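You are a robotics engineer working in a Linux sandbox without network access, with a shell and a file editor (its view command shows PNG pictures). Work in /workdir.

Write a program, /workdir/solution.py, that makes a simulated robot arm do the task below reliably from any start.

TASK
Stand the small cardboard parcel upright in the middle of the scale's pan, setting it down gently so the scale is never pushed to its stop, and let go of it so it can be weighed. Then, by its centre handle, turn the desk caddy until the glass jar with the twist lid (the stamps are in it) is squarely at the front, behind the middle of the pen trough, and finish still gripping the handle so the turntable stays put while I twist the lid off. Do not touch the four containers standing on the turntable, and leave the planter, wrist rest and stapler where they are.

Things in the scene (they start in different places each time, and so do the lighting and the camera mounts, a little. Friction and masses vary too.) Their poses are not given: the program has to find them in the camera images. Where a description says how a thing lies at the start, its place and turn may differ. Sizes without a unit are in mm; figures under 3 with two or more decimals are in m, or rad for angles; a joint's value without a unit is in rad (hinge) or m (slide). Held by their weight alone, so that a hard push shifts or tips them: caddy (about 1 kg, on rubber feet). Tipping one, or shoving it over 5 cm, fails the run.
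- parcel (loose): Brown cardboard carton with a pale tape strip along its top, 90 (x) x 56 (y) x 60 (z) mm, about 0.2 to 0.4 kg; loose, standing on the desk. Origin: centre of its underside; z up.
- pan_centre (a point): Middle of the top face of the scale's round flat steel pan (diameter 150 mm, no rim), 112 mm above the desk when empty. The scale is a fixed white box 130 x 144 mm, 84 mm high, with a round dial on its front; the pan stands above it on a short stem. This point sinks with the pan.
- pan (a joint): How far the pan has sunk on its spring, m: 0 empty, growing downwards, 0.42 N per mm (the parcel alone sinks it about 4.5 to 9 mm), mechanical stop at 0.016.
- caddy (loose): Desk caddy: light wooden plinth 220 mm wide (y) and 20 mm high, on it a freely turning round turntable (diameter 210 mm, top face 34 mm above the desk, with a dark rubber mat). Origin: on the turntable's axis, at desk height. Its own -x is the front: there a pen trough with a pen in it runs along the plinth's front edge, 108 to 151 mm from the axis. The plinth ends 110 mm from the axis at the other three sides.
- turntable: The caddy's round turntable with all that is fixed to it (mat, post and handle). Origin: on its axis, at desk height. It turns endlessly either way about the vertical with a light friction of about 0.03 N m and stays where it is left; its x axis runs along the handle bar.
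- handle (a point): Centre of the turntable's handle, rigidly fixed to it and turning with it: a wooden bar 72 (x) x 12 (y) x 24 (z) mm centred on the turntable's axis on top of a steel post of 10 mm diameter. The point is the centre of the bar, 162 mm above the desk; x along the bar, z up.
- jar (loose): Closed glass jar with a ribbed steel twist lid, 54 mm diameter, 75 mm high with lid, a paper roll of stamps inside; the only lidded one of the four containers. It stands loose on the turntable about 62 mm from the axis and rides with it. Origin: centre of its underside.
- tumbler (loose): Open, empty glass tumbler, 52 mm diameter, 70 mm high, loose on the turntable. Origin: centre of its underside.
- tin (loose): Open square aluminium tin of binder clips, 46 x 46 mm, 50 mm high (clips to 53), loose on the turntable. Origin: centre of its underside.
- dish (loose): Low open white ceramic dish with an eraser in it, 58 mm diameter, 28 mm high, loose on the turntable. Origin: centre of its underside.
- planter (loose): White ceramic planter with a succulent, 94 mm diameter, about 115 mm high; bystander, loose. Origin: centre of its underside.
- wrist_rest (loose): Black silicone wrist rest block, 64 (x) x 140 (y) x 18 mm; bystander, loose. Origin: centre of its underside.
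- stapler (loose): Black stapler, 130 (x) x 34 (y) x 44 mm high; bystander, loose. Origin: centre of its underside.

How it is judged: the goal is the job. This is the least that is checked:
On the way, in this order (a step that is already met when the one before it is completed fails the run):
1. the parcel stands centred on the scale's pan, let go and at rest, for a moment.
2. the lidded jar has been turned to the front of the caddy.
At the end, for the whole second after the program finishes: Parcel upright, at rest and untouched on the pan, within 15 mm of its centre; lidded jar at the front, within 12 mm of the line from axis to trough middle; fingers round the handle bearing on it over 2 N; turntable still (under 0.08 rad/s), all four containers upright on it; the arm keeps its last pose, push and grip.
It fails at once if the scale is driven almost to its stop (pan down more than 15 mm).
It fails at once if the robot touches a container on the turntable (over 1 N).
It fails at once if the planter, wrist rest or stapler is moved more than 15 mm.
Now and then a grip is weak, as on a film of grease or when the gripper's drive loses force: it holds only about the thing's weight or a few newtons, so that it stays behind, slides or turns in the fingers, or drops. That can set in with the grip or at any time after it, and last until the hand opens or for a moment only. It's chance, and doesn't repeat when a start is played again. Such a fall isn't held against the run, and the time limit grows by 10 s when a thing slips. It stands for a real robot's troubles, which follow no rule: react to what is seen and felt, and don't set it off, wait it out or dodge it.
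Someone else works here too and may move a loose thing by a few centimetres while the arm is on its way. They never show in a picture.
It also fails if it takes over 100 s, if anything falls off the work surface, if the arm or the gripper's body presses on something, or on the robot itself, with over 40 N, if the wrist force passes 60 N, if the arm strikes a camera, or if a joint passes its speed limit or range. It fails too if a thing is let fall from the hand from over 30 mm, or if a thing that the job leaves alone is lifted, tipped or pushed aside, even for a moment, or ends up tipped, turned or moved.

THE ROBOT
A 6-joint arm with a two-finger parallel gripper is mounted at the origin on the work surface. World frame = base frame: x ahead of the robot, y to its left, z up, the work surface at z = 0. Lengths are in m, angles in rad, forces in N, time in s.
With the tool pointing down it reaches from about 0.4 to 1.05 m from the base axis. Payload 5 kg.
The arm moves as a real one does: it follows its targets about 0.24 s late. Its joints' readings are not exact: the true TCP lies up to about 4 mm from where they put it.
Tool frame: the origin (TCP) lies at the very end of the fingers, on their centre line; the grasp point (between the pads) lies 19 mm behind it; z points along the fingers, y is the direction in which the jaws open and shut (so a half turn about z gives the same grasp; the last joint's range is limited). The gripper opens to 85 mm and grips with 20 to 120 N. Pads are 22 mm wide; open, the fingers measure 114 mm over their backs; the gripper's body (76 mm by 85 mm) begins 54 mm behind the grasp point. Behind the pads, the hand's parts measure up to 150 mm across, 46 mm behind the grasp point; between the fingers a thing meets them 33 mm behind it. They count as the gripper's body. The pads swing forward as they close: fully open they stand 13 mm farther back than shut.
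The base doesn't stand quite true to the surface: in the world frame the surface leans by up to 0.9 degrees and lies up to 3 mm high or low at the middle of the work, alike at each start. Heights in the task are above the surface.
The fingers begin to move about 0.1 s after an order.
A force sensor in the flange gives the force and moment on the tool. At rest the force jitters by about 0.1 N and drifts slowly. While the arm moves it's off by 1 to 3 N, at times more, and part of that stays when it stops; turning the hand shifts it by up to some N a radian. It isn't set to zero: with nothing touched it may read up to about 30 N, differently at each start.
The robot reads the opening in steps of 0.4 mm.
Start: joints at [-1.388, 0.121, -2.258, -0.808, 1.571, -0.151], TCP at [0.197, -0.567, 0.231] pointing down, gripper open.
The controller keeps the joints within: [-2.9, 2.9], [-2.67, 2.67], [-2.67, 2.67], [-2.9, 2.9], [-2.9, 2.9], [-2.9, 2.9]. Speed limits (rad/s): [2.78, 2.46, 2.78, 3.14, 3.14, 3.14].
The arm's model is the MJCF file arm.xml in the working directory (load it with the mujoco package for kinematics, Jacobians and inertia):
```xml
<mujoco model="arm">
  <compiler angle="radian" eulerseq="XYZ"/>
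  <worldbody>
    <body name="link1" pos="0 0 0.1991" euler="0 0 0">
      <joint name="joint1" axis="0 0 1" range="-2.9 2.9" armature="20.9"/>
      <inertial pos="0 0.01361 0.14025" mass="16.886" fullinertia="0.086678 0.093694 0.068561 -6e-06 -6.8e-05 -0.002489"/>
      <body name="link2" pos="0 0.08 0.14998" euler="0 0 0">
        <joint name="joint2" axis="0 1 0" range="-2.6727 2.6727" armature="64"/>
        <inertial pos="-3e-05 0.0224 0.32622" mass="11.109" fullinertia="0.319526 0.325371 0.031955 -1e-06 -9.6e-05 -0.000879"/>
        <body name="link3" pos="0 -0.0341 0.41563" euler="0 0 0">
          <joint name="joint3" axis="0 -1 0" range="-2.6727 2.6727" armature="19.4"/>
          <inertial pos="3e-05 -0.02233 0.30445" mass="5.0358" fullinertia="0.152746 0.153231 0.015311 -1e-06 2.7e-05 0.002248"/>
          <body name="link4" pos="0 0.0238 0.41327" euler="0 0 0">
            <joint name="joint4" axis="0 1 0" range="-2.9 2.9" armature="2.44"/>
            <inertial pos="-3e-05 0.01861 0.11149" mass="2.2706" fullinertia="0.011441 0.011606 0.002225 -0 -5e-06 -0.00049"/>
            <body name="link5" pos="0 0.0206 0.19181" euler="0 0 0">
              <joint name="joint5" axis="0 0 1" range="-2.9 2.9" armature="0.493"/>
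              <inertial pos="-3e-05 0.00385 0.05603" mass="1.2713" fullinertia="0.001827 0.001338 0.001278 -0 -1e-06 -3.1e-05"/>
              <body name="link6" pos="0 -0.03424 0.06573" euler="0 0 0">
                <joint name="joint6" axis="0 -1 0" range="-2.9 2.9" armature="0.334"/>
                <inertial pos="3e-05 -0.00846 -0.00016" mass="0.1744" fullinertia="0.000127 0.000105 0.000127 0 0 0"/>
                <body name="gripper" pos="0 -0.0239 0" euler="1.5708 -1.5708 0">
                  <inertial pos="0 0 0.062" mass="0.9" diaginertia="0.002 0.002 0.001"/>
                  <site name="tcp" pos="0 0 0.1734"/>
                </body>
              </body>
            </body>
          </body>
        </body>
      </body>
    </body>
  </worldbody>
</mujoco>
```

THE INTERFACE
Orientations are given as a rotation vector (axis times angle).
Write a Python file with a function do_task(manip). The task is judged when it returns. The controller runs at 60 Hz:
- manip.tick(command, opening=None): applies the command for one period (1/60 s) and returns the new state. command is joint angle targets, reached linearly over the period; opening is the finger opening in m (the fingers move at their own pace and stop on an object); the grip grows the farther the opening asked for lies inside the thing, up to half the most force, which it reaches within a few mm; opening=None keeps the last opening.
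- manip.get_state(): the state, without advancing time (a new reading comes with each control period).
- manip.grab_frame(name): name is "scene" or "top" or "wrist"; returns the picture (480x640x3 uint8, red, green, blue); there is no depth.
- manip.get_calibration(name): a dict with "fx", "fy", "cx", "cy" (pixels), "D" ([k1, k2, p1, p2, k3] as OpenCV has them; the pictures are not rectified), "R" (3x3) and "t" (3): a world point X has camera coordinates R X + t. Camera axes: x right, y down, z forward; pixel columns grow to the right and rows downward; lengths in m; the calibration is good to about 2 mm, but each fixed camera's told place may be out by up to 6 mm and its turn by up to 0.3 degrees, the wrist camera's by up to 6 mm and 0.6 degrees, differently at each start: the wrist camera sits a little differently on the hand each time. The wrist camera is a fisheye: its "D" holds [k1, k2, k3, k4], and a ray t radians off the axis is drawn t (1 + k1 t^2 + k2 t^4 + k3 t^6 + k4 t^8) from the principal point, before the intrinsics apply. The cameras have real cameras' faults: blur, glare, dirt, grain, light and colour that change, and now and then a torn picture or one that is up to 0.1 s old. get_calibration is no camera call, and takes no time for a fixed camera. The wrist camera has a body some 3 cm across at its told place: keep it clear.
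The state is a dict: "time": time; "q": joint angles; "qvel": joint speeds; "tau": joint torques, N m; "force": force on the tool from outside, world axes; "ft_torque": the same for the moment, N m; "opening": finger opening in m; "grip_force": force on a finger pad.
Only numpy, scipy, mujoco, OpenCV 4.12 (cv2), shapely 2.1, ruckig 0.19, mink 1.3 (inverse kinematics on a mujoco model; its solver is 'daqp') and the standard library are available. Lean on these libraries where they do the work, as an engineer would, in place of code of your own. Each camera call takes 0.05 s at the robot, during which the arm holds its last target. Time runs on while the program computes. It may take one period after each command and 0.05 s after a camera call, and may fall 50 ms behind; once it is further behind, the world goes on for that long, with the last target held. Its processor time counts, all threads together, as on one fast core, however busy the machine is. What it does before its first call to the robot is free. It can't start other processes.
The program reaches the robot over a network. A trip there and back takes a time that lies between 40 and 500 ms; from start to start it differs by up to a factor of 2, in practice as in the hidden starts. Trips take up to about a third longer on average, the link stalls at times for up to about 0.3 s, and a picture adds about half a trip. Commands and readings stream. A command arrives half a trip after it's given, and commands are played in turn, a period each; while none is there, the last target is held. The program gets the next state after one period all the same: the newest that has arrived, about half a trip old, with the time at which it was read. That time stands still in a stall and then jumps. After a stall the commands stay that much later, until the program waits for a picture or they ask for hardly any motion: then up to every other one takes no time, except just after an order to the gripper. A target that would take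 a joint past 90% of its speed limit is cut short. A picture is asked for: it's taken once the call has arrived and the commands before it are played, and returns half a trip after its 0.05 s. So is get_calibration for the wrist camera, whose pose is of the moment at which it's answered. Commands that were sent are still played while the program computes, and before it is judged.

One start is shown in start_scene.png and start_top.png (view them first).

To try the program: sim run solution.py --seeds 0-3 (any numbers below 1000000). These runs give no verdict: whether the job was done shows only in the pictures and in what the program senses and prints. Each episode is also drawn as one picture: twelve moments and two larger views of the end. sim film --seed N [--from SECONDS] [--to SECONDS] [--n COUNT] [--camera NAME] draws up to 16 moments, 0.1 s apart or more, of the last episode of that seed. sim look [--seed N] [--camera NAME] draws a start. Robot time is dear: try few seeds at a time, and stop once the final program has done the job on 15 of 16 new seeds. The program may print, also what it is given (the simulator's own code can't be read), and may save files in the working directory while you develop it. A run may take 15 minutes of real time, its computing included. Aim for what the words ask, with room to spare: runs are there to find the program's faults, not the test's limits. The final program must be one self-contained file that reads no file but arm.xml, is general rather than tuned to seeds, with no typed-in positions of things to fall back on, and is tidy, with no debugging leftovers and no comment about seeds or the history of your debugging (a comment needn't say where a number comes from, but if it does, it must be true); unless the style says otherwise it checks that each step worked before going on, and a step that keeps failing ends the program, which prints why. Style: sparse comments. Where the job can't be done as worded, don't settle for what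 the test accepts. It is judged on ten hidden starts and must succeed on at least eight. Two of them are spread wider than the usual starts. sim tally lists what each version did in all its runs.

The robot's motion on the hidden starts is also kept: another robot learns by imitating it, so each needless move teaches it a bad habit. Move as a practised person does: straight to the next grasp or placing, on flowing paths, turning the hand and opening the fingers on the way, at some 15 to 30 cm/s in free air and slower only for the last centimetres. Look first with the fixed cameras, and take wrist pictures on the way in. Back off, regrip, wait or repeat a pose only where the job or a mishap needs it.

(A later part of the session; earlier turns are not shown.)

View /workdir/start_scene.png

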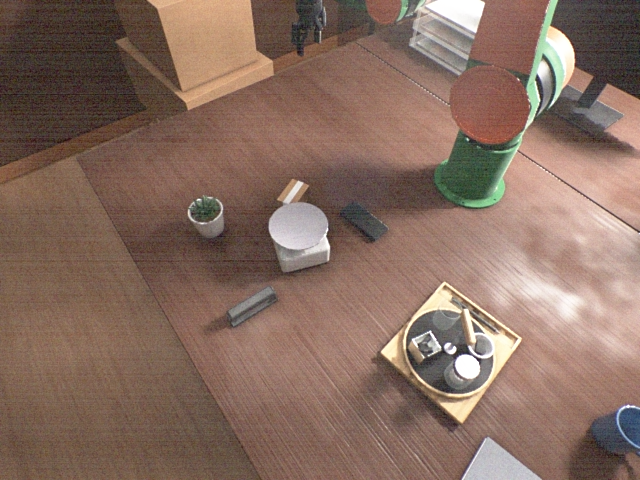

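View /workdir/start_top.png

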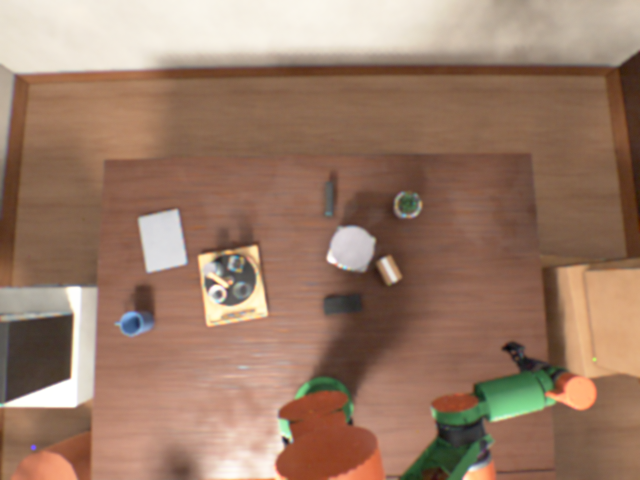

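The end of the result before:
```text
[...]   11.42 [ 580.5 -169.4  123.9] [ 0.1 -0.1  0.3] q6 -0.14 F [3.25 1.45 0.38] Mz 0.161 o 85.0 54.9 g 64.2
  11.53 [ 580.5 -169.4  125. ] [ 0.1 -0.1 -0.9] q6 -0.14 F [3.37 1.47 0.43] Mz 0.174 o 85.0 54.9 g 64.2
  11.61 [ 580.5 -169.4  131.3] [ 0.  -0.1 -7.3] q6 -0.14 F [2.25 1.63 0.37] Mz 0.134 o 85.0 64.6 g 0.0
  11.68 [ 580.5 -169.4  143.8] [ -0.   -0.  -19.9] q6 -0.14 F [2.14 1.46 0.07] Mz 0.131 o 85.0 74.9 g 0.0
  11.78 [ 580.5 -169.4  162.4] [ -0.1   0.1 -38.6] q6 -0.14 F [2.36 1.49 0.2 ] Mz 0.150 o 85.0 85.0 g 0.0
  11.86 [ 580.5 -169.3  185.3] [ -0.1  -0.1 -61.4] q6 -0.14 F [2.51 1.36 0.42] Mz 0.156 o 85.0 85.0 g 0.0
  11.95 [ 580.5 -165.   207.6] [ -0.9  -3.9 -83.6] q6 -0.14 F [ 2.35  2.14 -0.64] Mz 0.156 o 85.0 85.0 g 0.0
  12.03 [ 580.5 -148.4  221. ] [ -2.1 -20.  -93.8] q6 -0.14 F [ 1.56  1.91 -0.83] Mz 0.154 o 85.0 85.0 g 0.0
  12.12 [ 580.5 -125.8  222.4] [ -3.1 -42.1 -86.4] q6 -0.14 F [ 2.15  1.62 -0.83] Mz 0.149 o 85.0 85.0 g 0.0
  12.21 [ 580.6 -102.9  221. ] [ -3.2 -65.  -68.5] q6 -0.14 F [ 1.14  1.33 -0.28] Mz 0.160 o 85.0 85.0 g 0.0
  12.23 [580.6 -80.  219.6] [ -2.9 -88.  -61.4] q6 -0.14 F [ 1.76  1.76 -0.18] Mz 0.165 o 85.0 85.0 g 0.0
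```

```bash
cd /workdir && sim run solution.py --seeds 104-107
```

```text
seed 104: ran (18.08 s, 0.57 s of it while the program computed)
  peaks (forces smoothed over 0.04 s; joint_speed as a share of its limit): {'wrist_N': 6.97, 'joint_speed': 0.34}
  printed:
    letting go with the pan about 8.5 mm down
    parcel upright, 1.3 mm from the middle of the pan
    jar 0.0 mm from the front line (seen), grip 58 N
seed 105: ran (21.01 s, 0.52 s of it while the program computed)
  peaks (forces smoothed over 0.04 s; joint_speed as a share of its limit): {'wrist_N': 8.48, 'joint_speed': 0.41}; upsets: ['parcel was moved 29 mm at 3.5 s']
  printed:
    letting go with the pan about 6.6 mm down
    parcel upright, 1.2 mm from the middle of the pan
    jar 0.6 mm from the front line (seen), grip 58 N
seed 106: ran (19.7 s, 0.59 s of it while the program computed)
  peaks (forces smoothed over 0.04 s; joint_speed as a share of its limit): {'wrist_N': 8.19, 'joint_speed': 0.38}
  printed:
    letting go with the pan about 6.1 mm down
    parcel upright, 1.6 mm from the middle of the pan
    jar 0.2 mm from the front line (seen), grip 58 N
seed 107: ran (19.07 s, 0.54 s of it while the program computed)
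  peaks (forces smoothed over 0.04 s; joint_speed as a share of its limit): {'wrist_N': 15.23, 'joint_speed': 0.41}
  printed:
    letting go with the pan about 5.8 mm down
    parcel upright, 1.0 mm from the middle of the pan
    jar 0.6 mm from the front line (seen), grip 58 N
seed 104 drawn, picture: /workdir/pics/film_59_104.png
seed 105 drawn, picture: /workdir/pics/film_59_105.png
seed 106 drawn, picture: /workdir/pics/film_59_106.png
seed 107 drawn, picture: /workdir/pics/film_59_107.png
4 run
```

```bash
cd /workdir && cat > dev/ends.py <<'EOF'
import sys,cv2,numpy as np
rows=[]
for f in sys.argv[2:]:
    im=cv2.imread(f)
    w=im[675+80:675+330,150:480]; t=im[675+130:675+290,700:1000]; s=im[450+60:675,900+60:1200-40]
    H=400
    row=np.hstack([cv2.resize(a,(int(a.shape[1]*H/a.shape[0]),H),interpolation=cv2.INTER_CUBIC) for a in (w,t,s)])
    cv2.putText(row,f[-7:-4],(5,25),0,0.9,(0,255,255),2); rows.append(row)
cv2.imwrite(sys.argv[1],np.vstack(rows))
EOF
python dev/ends.py dev/ends.png pics/film_59_10[4-7].png
```

View /workdir/dev/ends.png

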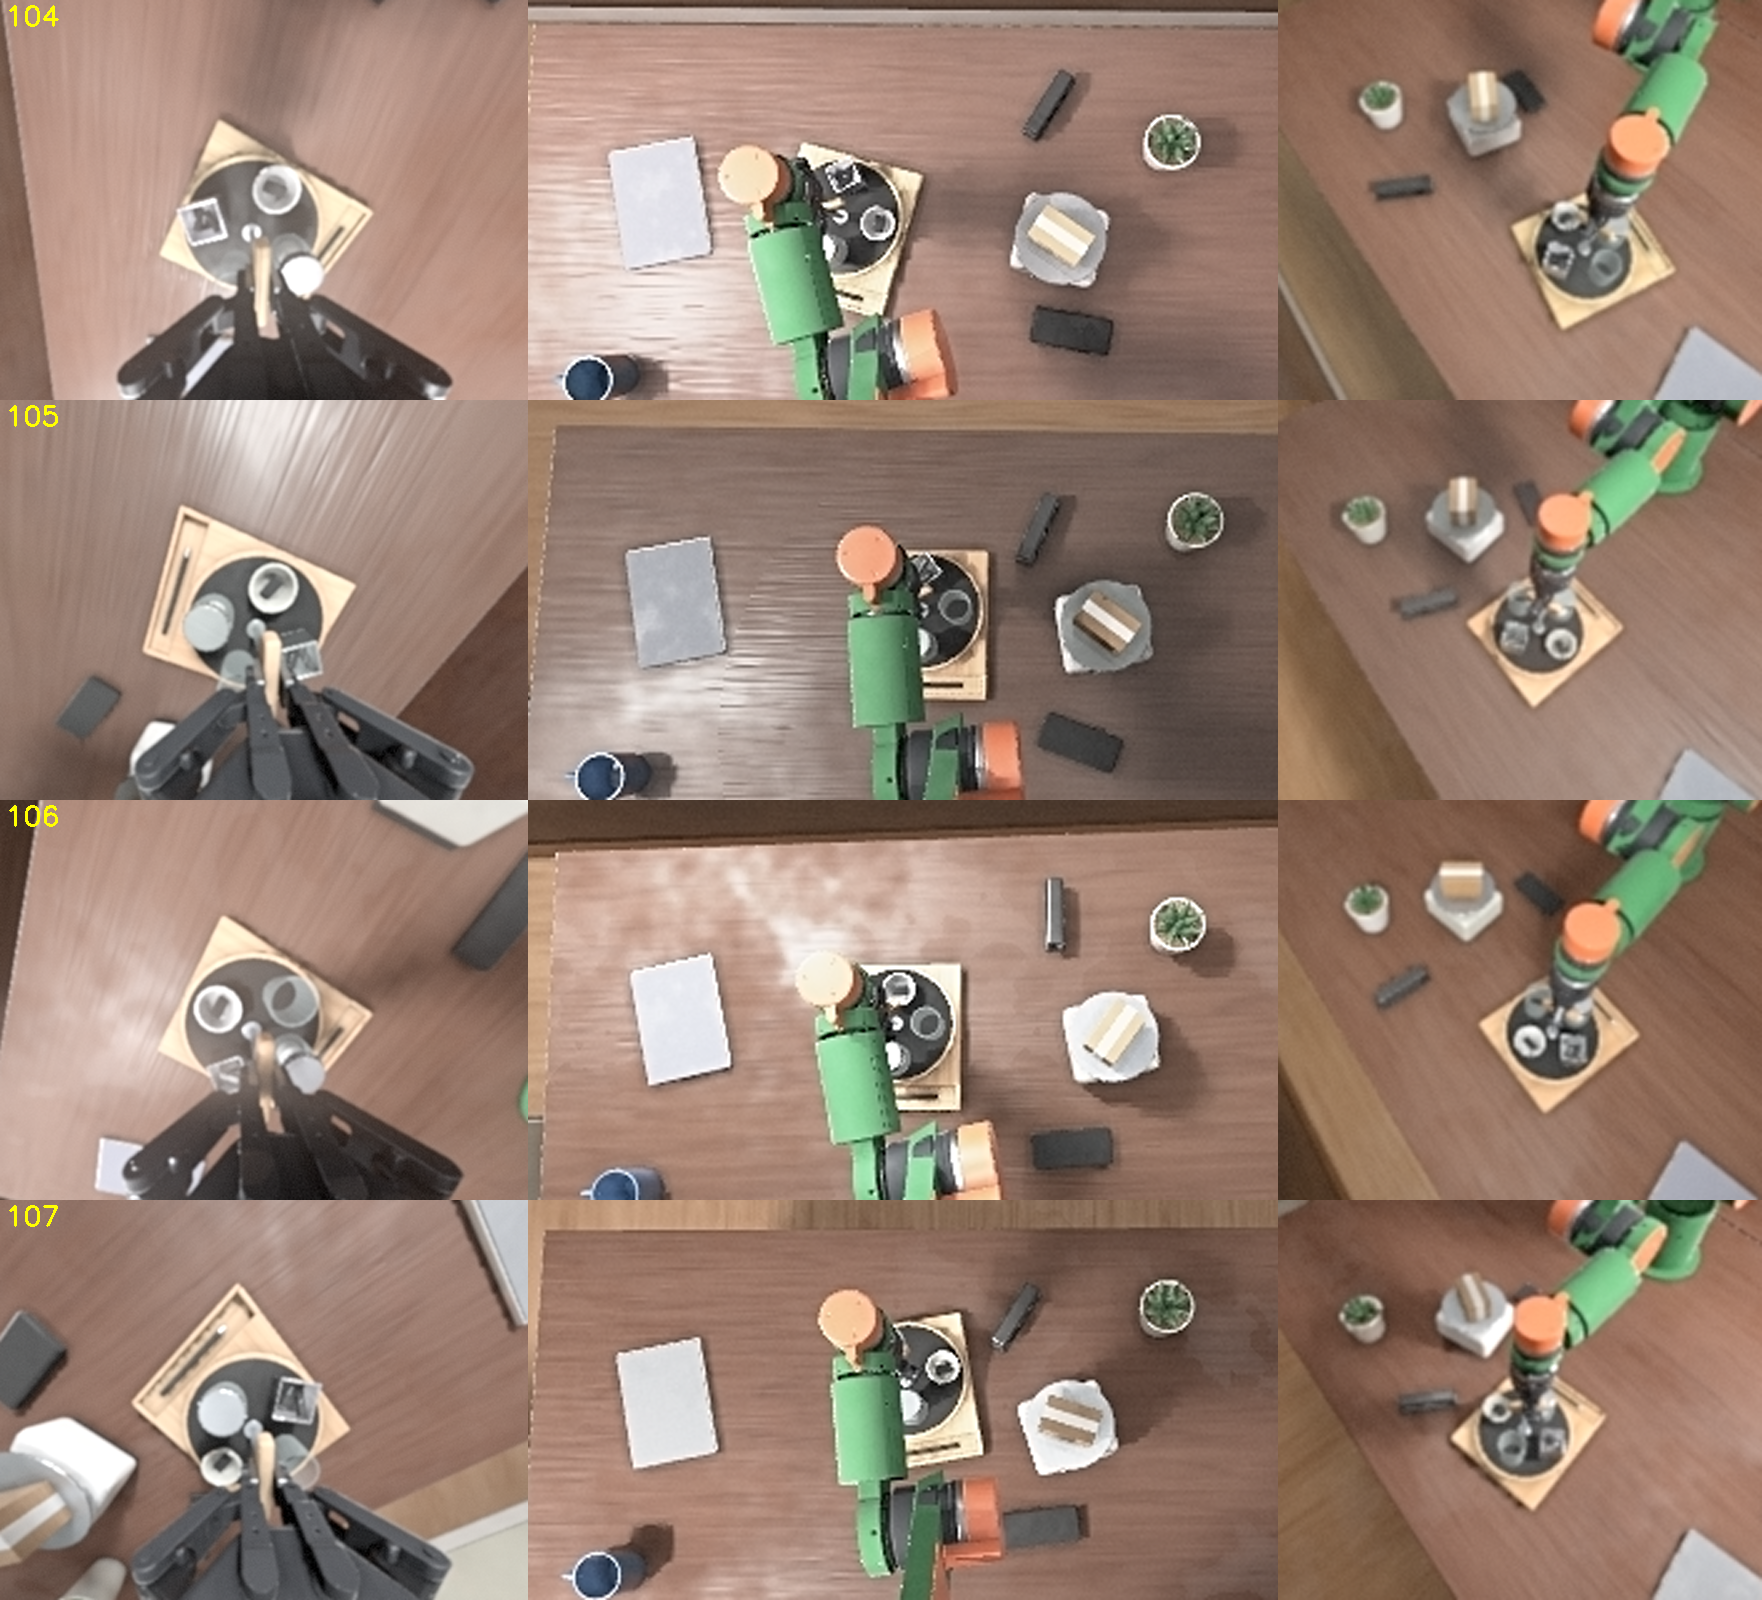

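```bash
cd /workdir && sim run solution.py --seeds 108-111 && python dev/ends.py dev/ends.png pics/film_*_10[89].png pics/film_*_11[01].png
```

View /workdir/dev/ends.png

```text
seed 108: ran (19.24 s, 0.67 s of it while the program computed)
  peaks (forces smoothed over 0.04 s; joint_speed as a share of its limit): {'wrist_N': 6.89, 'joint_speed': 0.32}; upsets: ['parcel was moved 27 mm at 3.1 s']
  printed:
    letting go with the pan about 5.1 mm down
    parcel upright, 0.8 mm from the middle of the pan
    jar 0.2 mm from the front line (seen), grip 58 N
seed 109: ran (17.87 s, 0.67 s of it while the program computed)
  peaks (forces smoothed over 0.04 s; joint_speed as a share of its limit): {'wrist_N': 8.8, 'joint_speed': 0.38}
  printed:
    letting go with the pan about 5.8 mm down
    parcel upright, 1.0 mm from the middle of the pan
    jar 0.1 mm from the front line (seen), grip 58 N
seed 110: ran (19.85 s, 0.57 s of it while the program computed)
  peaks (forces smoothed over 0.04 s; joint_speed as a share of its limit): {'wrist_N': 12.44, 'joint_speed': 0.34}
  printed:
    letting go with the pan about 5.5 mm down
    parcel upright, 1.3 mm from the middle of the pan
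    jar 0.1 mm from the front line (reckoned from the turn), grip 58 N
seed 111: ran (18.91 s, 0.6 s of it while the program computed)
  peaks (forces smoothed over 0.04 s; joint_speed as a share of its limit): {'wrist_N': 10.91, 'joint_speed': 0.38}
  printed:
    letting go with the pan about 9.2 mm down
    parcel upright, 1.0 mm from the middle of the pan
    jar 0.2 mm from the front line (reckoned from the turn), grip 58 N
seed 108 drawn, picture: /workdir/pics/film_63_108.png
seed 109 drawn, picture: /workdir/pics/film_63_109.png
seed 110 drawn, picture: /workdir/pics/film_63_110.png
seed 111 drawn, picture: /workdir/pics/film_63_111.png
4 run
```

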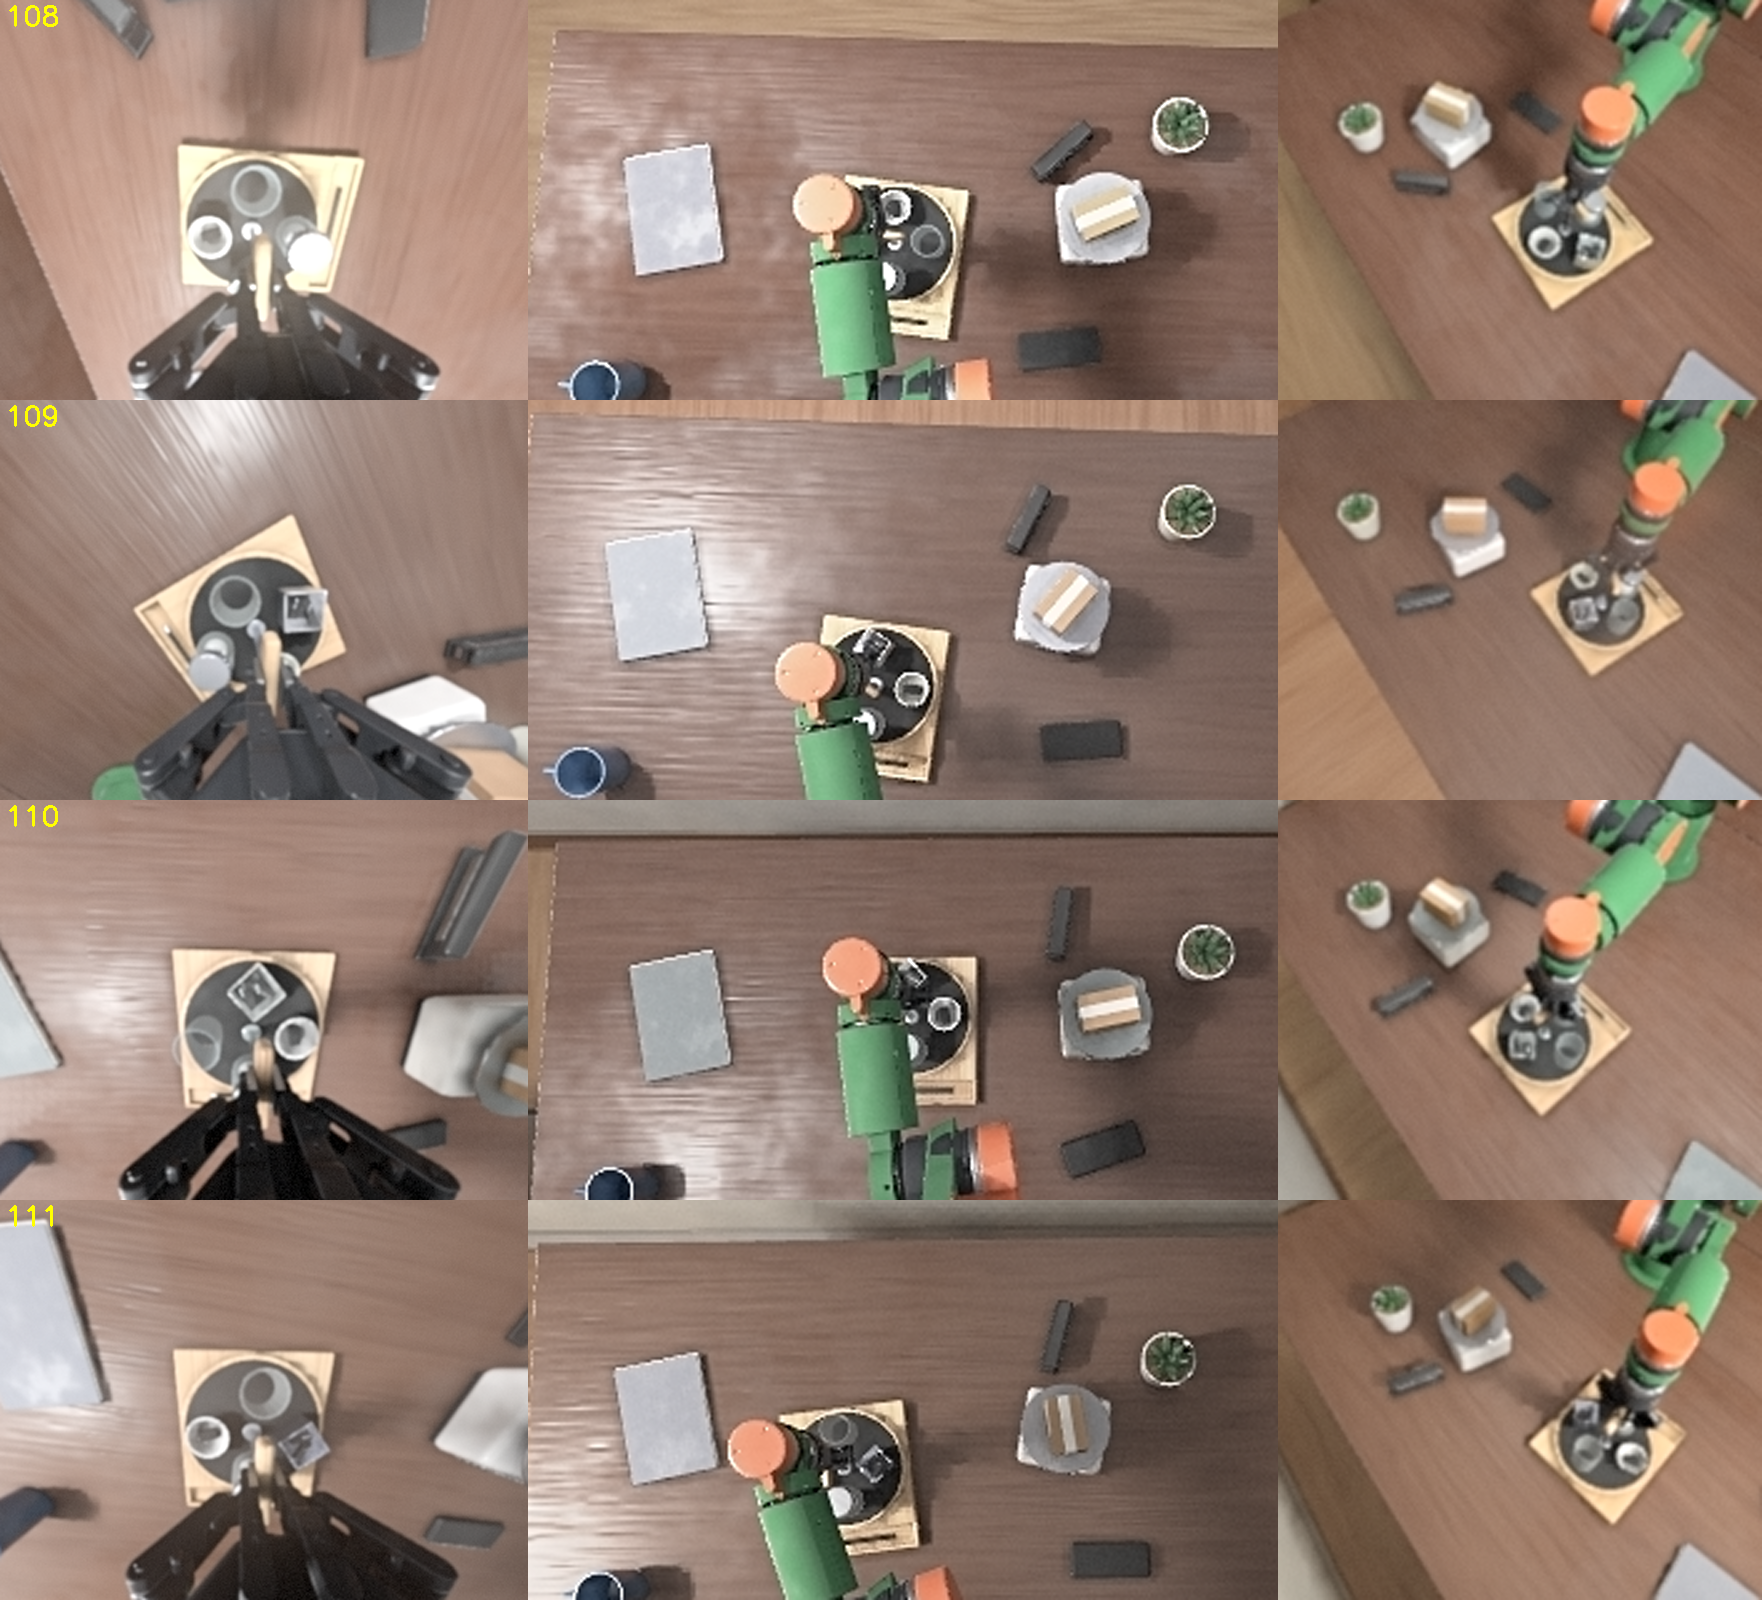

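```bash
cd /workdir && sim run solution.py --seeds 112-115 && python dev/ends.py dev/ends.png pics/film_*_11[2-5].png
```

View /workdir/dev/ends.png

```text
seed 112: ran (17.86 s, 0.53 s of it while the program computed)
  peaks (forces smoothed over 0.04 s; joint_speed as a share of its limit): {'wrist_N': 10.39, 'joint_speed': 0.43}
  printed:
    letting go with the pan about 6.9 mm down
    parcel upright, 1.7 mm from the middle of the pan
    jar 0.1 mm from the front line (reckoned from the turn), grip 58 N
seed 113: ran (21.25 s, 0.53 s of it while the program computed)
  peaks (forces smoothed over 0.04 s; joint_speed as a share of its limit): {'wrist_N': 17.45, 'joint_speed': 0.41}
  printed:
    letting go with the pan about 8.0 mm down
    parcel upright, 1.6 mm from the middle of the pan
    jar 0.6 mm from the front line (seen), grip 58 N
seed 114: ran (19.72 s, 0.62 s of it while the program computed)
  peaks (forces smoothed over 0.04 s; joint_speed as a share of its limit): {'wrist_N': 9.42, 'joint_speed': 0.36}
  printed:
    letting go with the pan about 7.4 mm down
    parcel upright, 1.0 mm from the middle of the pan
    jar 0.3 mm from the front line (reckoned from the turn), grip 58 N
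seed 115: ran (18.59 s, 0.6 s of it while the program computed)
  peaks (forces smoothed over 0.04 s; joint_speed as a share of its limit): {'wrist_N': 8.41, 'joint_speed': 0.34}
  printed:
    letting go with the pan about 8.0 mm down
    parcel upright, 1.8 mm from the middle of the pan
    jar 0.1 mm from the front line (seen), grip 58 N
seed 112 drawn, picture: /workdir/pics/film_67_112.png
seed 113 drawn, picture: /workdir/pics/film_67_113.png
seed 114 drawn, picture: /workdir/pics/film_67_114.png
seed 115 drawn, picture: /workdir/pics/film_67_115.png
4 run
```

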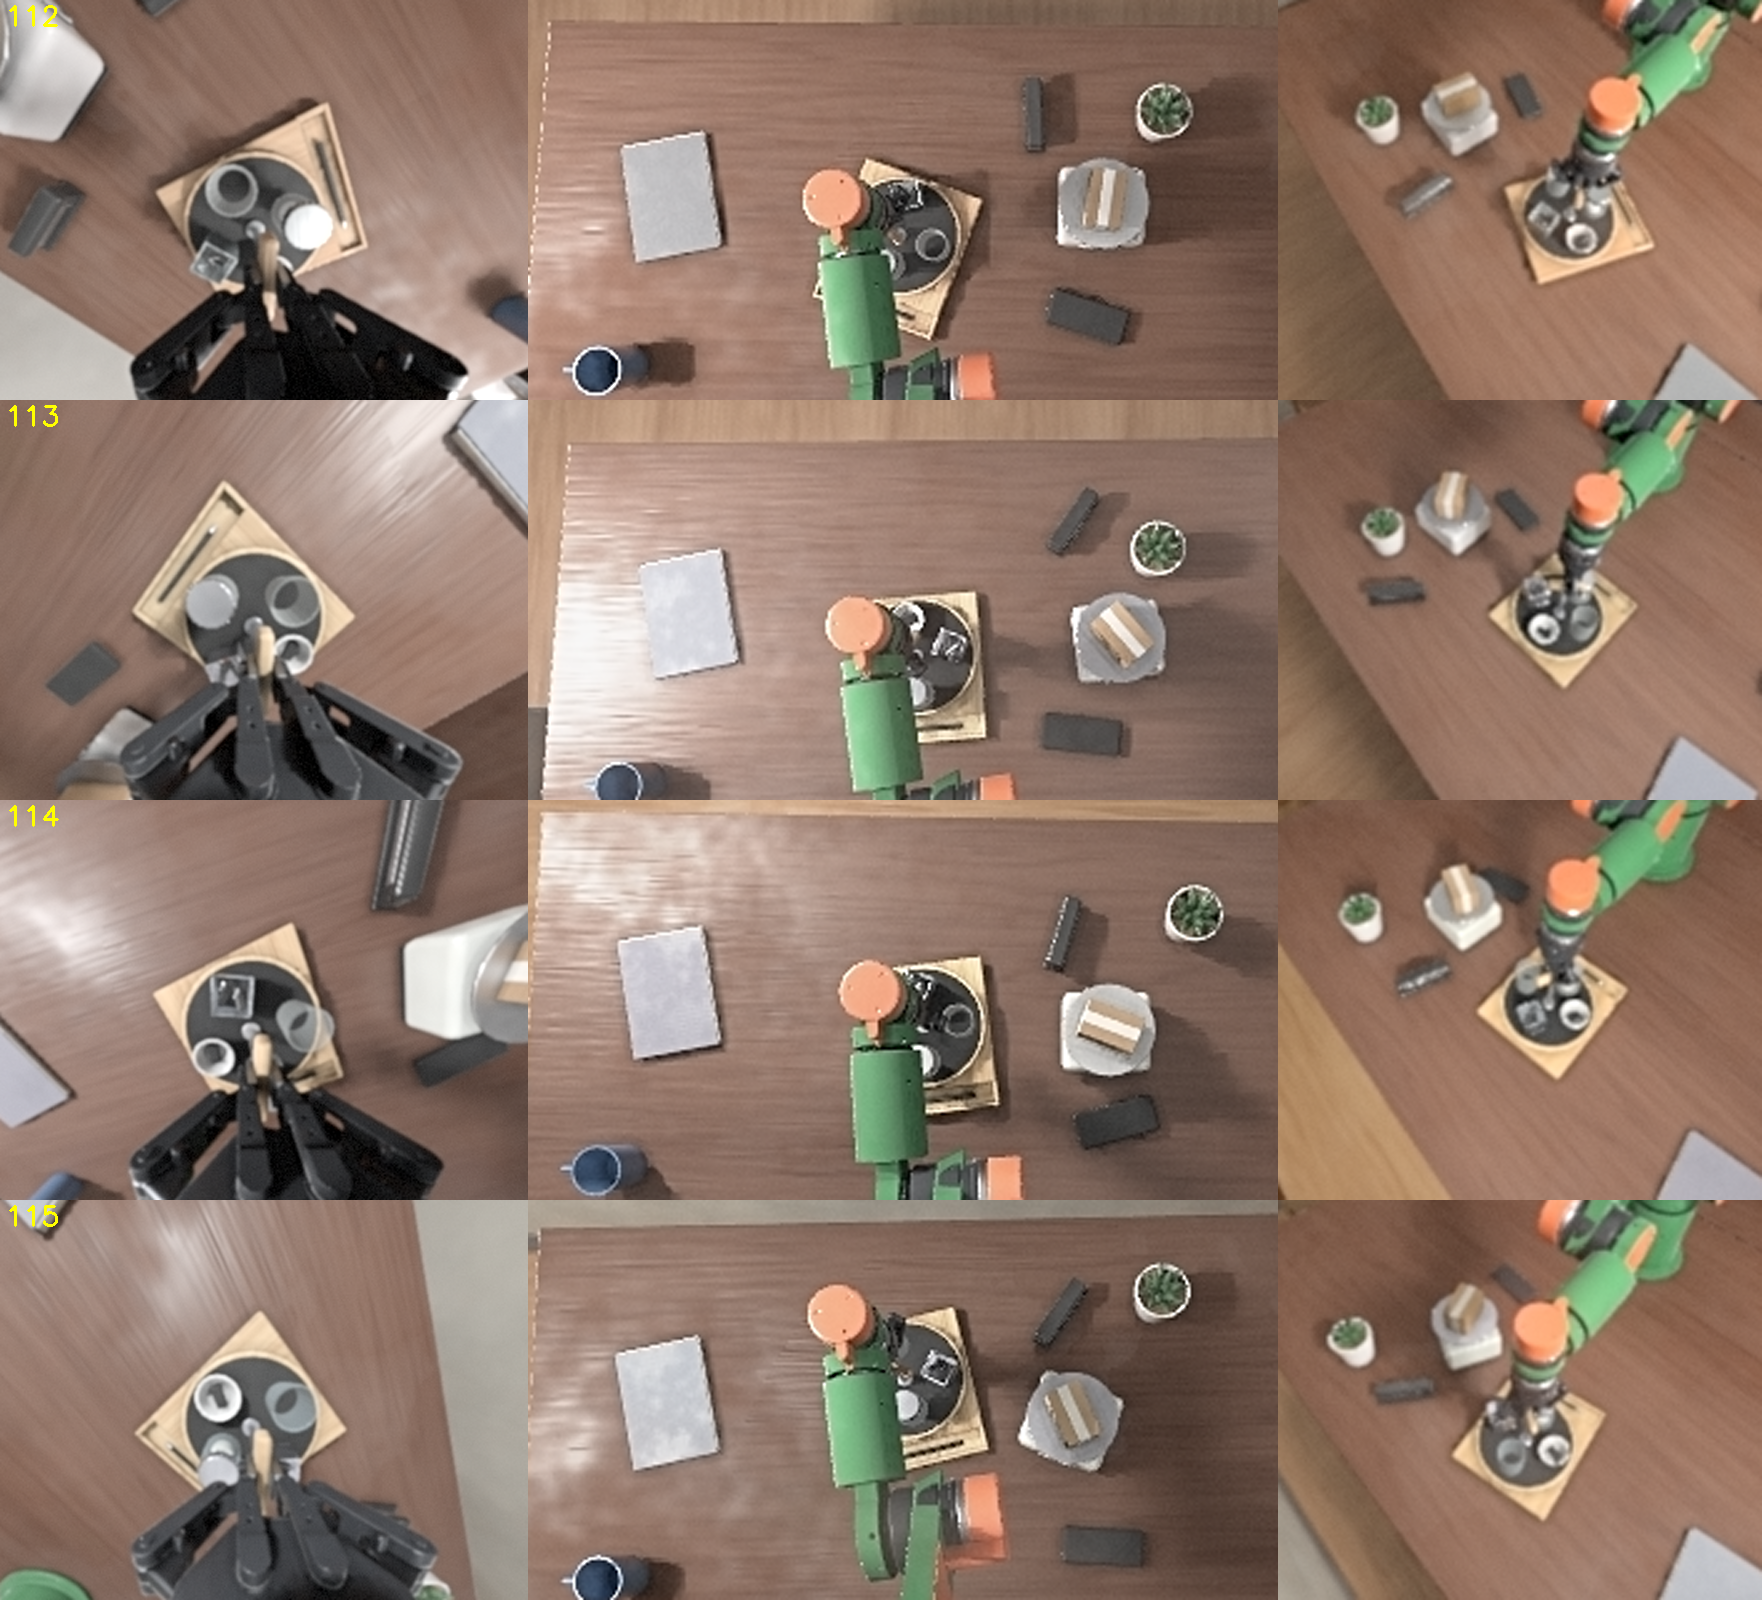

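```bash
cd /workdir && python -c "
import cv2
im=cv2.imread('pics/film_67_112.png')
w=im[675+130:675+290,230:400]
cv2.imwrite('dev/z.png',cv2.resize(w,None,fx=7,fy=7,interpolation=cv2.INTER_CUBIC))"; sim tally
```

View /workdir/dev/z.png

```text
versions 1-11: 37 runs
version 12, dev/run.py: 1 runs, on seeds 9; peak wrist force 41 N, highest fall 108 mm, largest shift of a thing to be left alone 0 mm
version 13, dev/run.py: 1 runs, on seeds 10; peak wrist force 24 N, highest fall 18 mm, largest shift of a thing to be left alone 0 mm
version 14, dev/run.py: 1 runs, on seeds 13; peak wrist force 26 N, highest fall 95 mm, largest shift of a thing to be left alone 0 mm
version 15, dev/run.py: 1 runs, on seeds 13; peak wrist force 24 N, highest fall 108 mm, largest shift of a thing to be left alone 0 mm
version 16, dev/run.py: 1 runs, on seeds 14; peak wrist force 19 N, highest fall 110 mm, largest shift of a thing to be left alone 0 mm
version 17, dev/run.py: 4 runs, on seeds 15-18; peak wrist force 38 N, highest fall 0 mm, largest shift of a thing to be left alone 0 mm
version 18, dev/run.py: 1 runs, on seeds 14; peak wrist force 14 N, highest fall 116 mm, largest shift of a thing to be left alone 0 mm
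version 19, dev/run.py: 1 runs, on seeds 19; peak wrist force 4 N, highest fall 0 mm, largest shift of a thing to be left alone 0 mm
version 20, dev/run.py: 1 runs, on seeds 20; peak wrist force 10 N, highest fall 0 mm, largest shift of a thing to be left alone 0 mm
version 21, dev/run.py: 1 runs, on seeds 14; peak wrist force 10 N, highest fall 107 mm, largest shift of a thing to be left alone 0 mm
version 22, dev/run.py: 1 runs, on seeds 19; peak wrist force 11 N, highest fall 0 mm, largest shift of a thing to be left alone 0 mm
version 23, solution.py as it stands: 16 runs, on seeds 100-115; peak wrist force 20 N, highest fall 0 mm, largest shift of a thing to be left alone 0 mm
```

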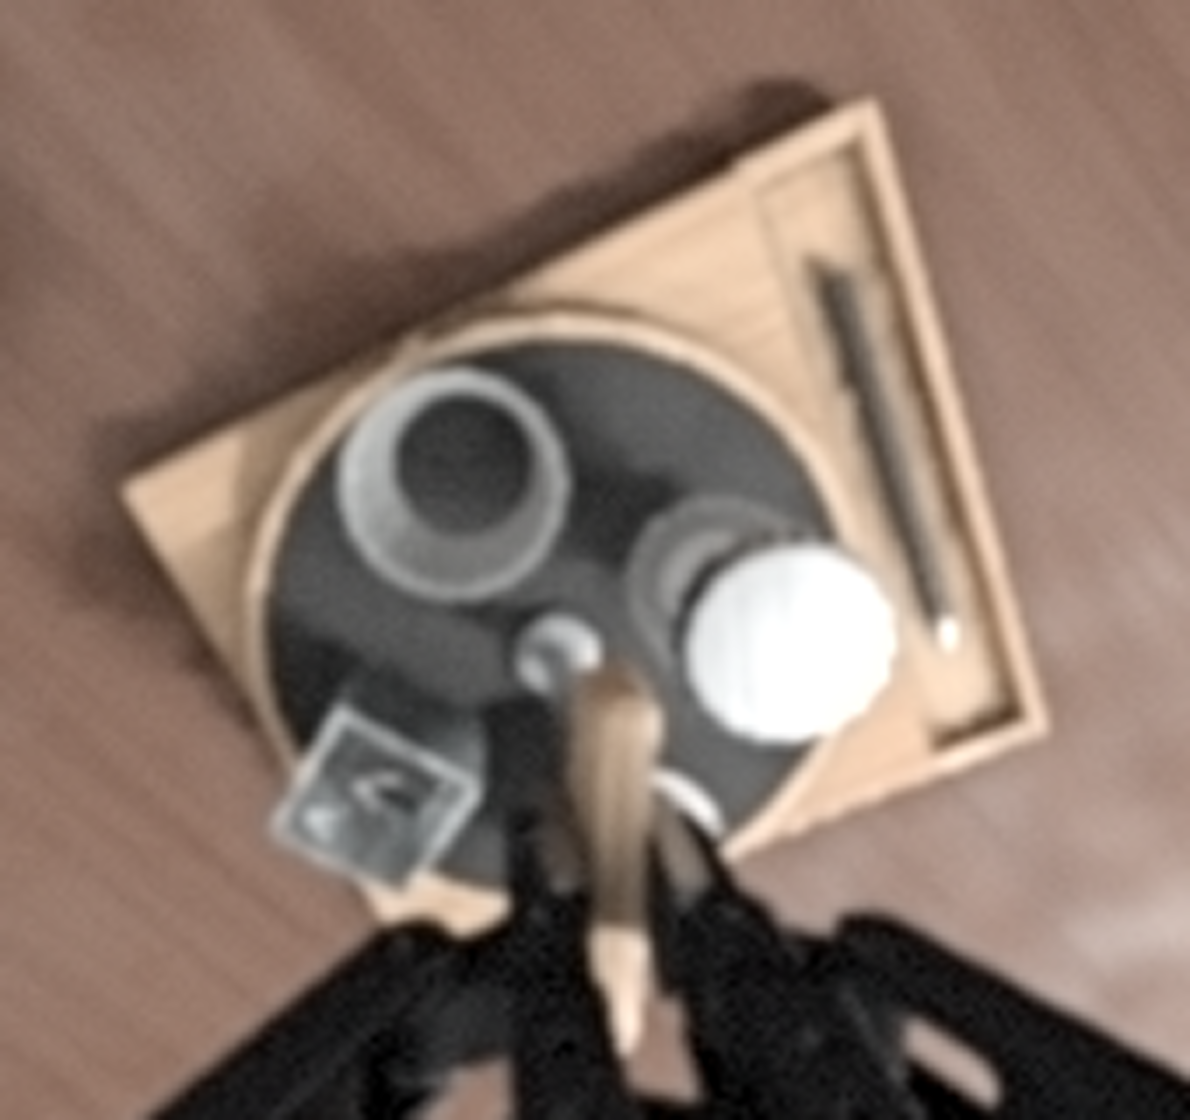

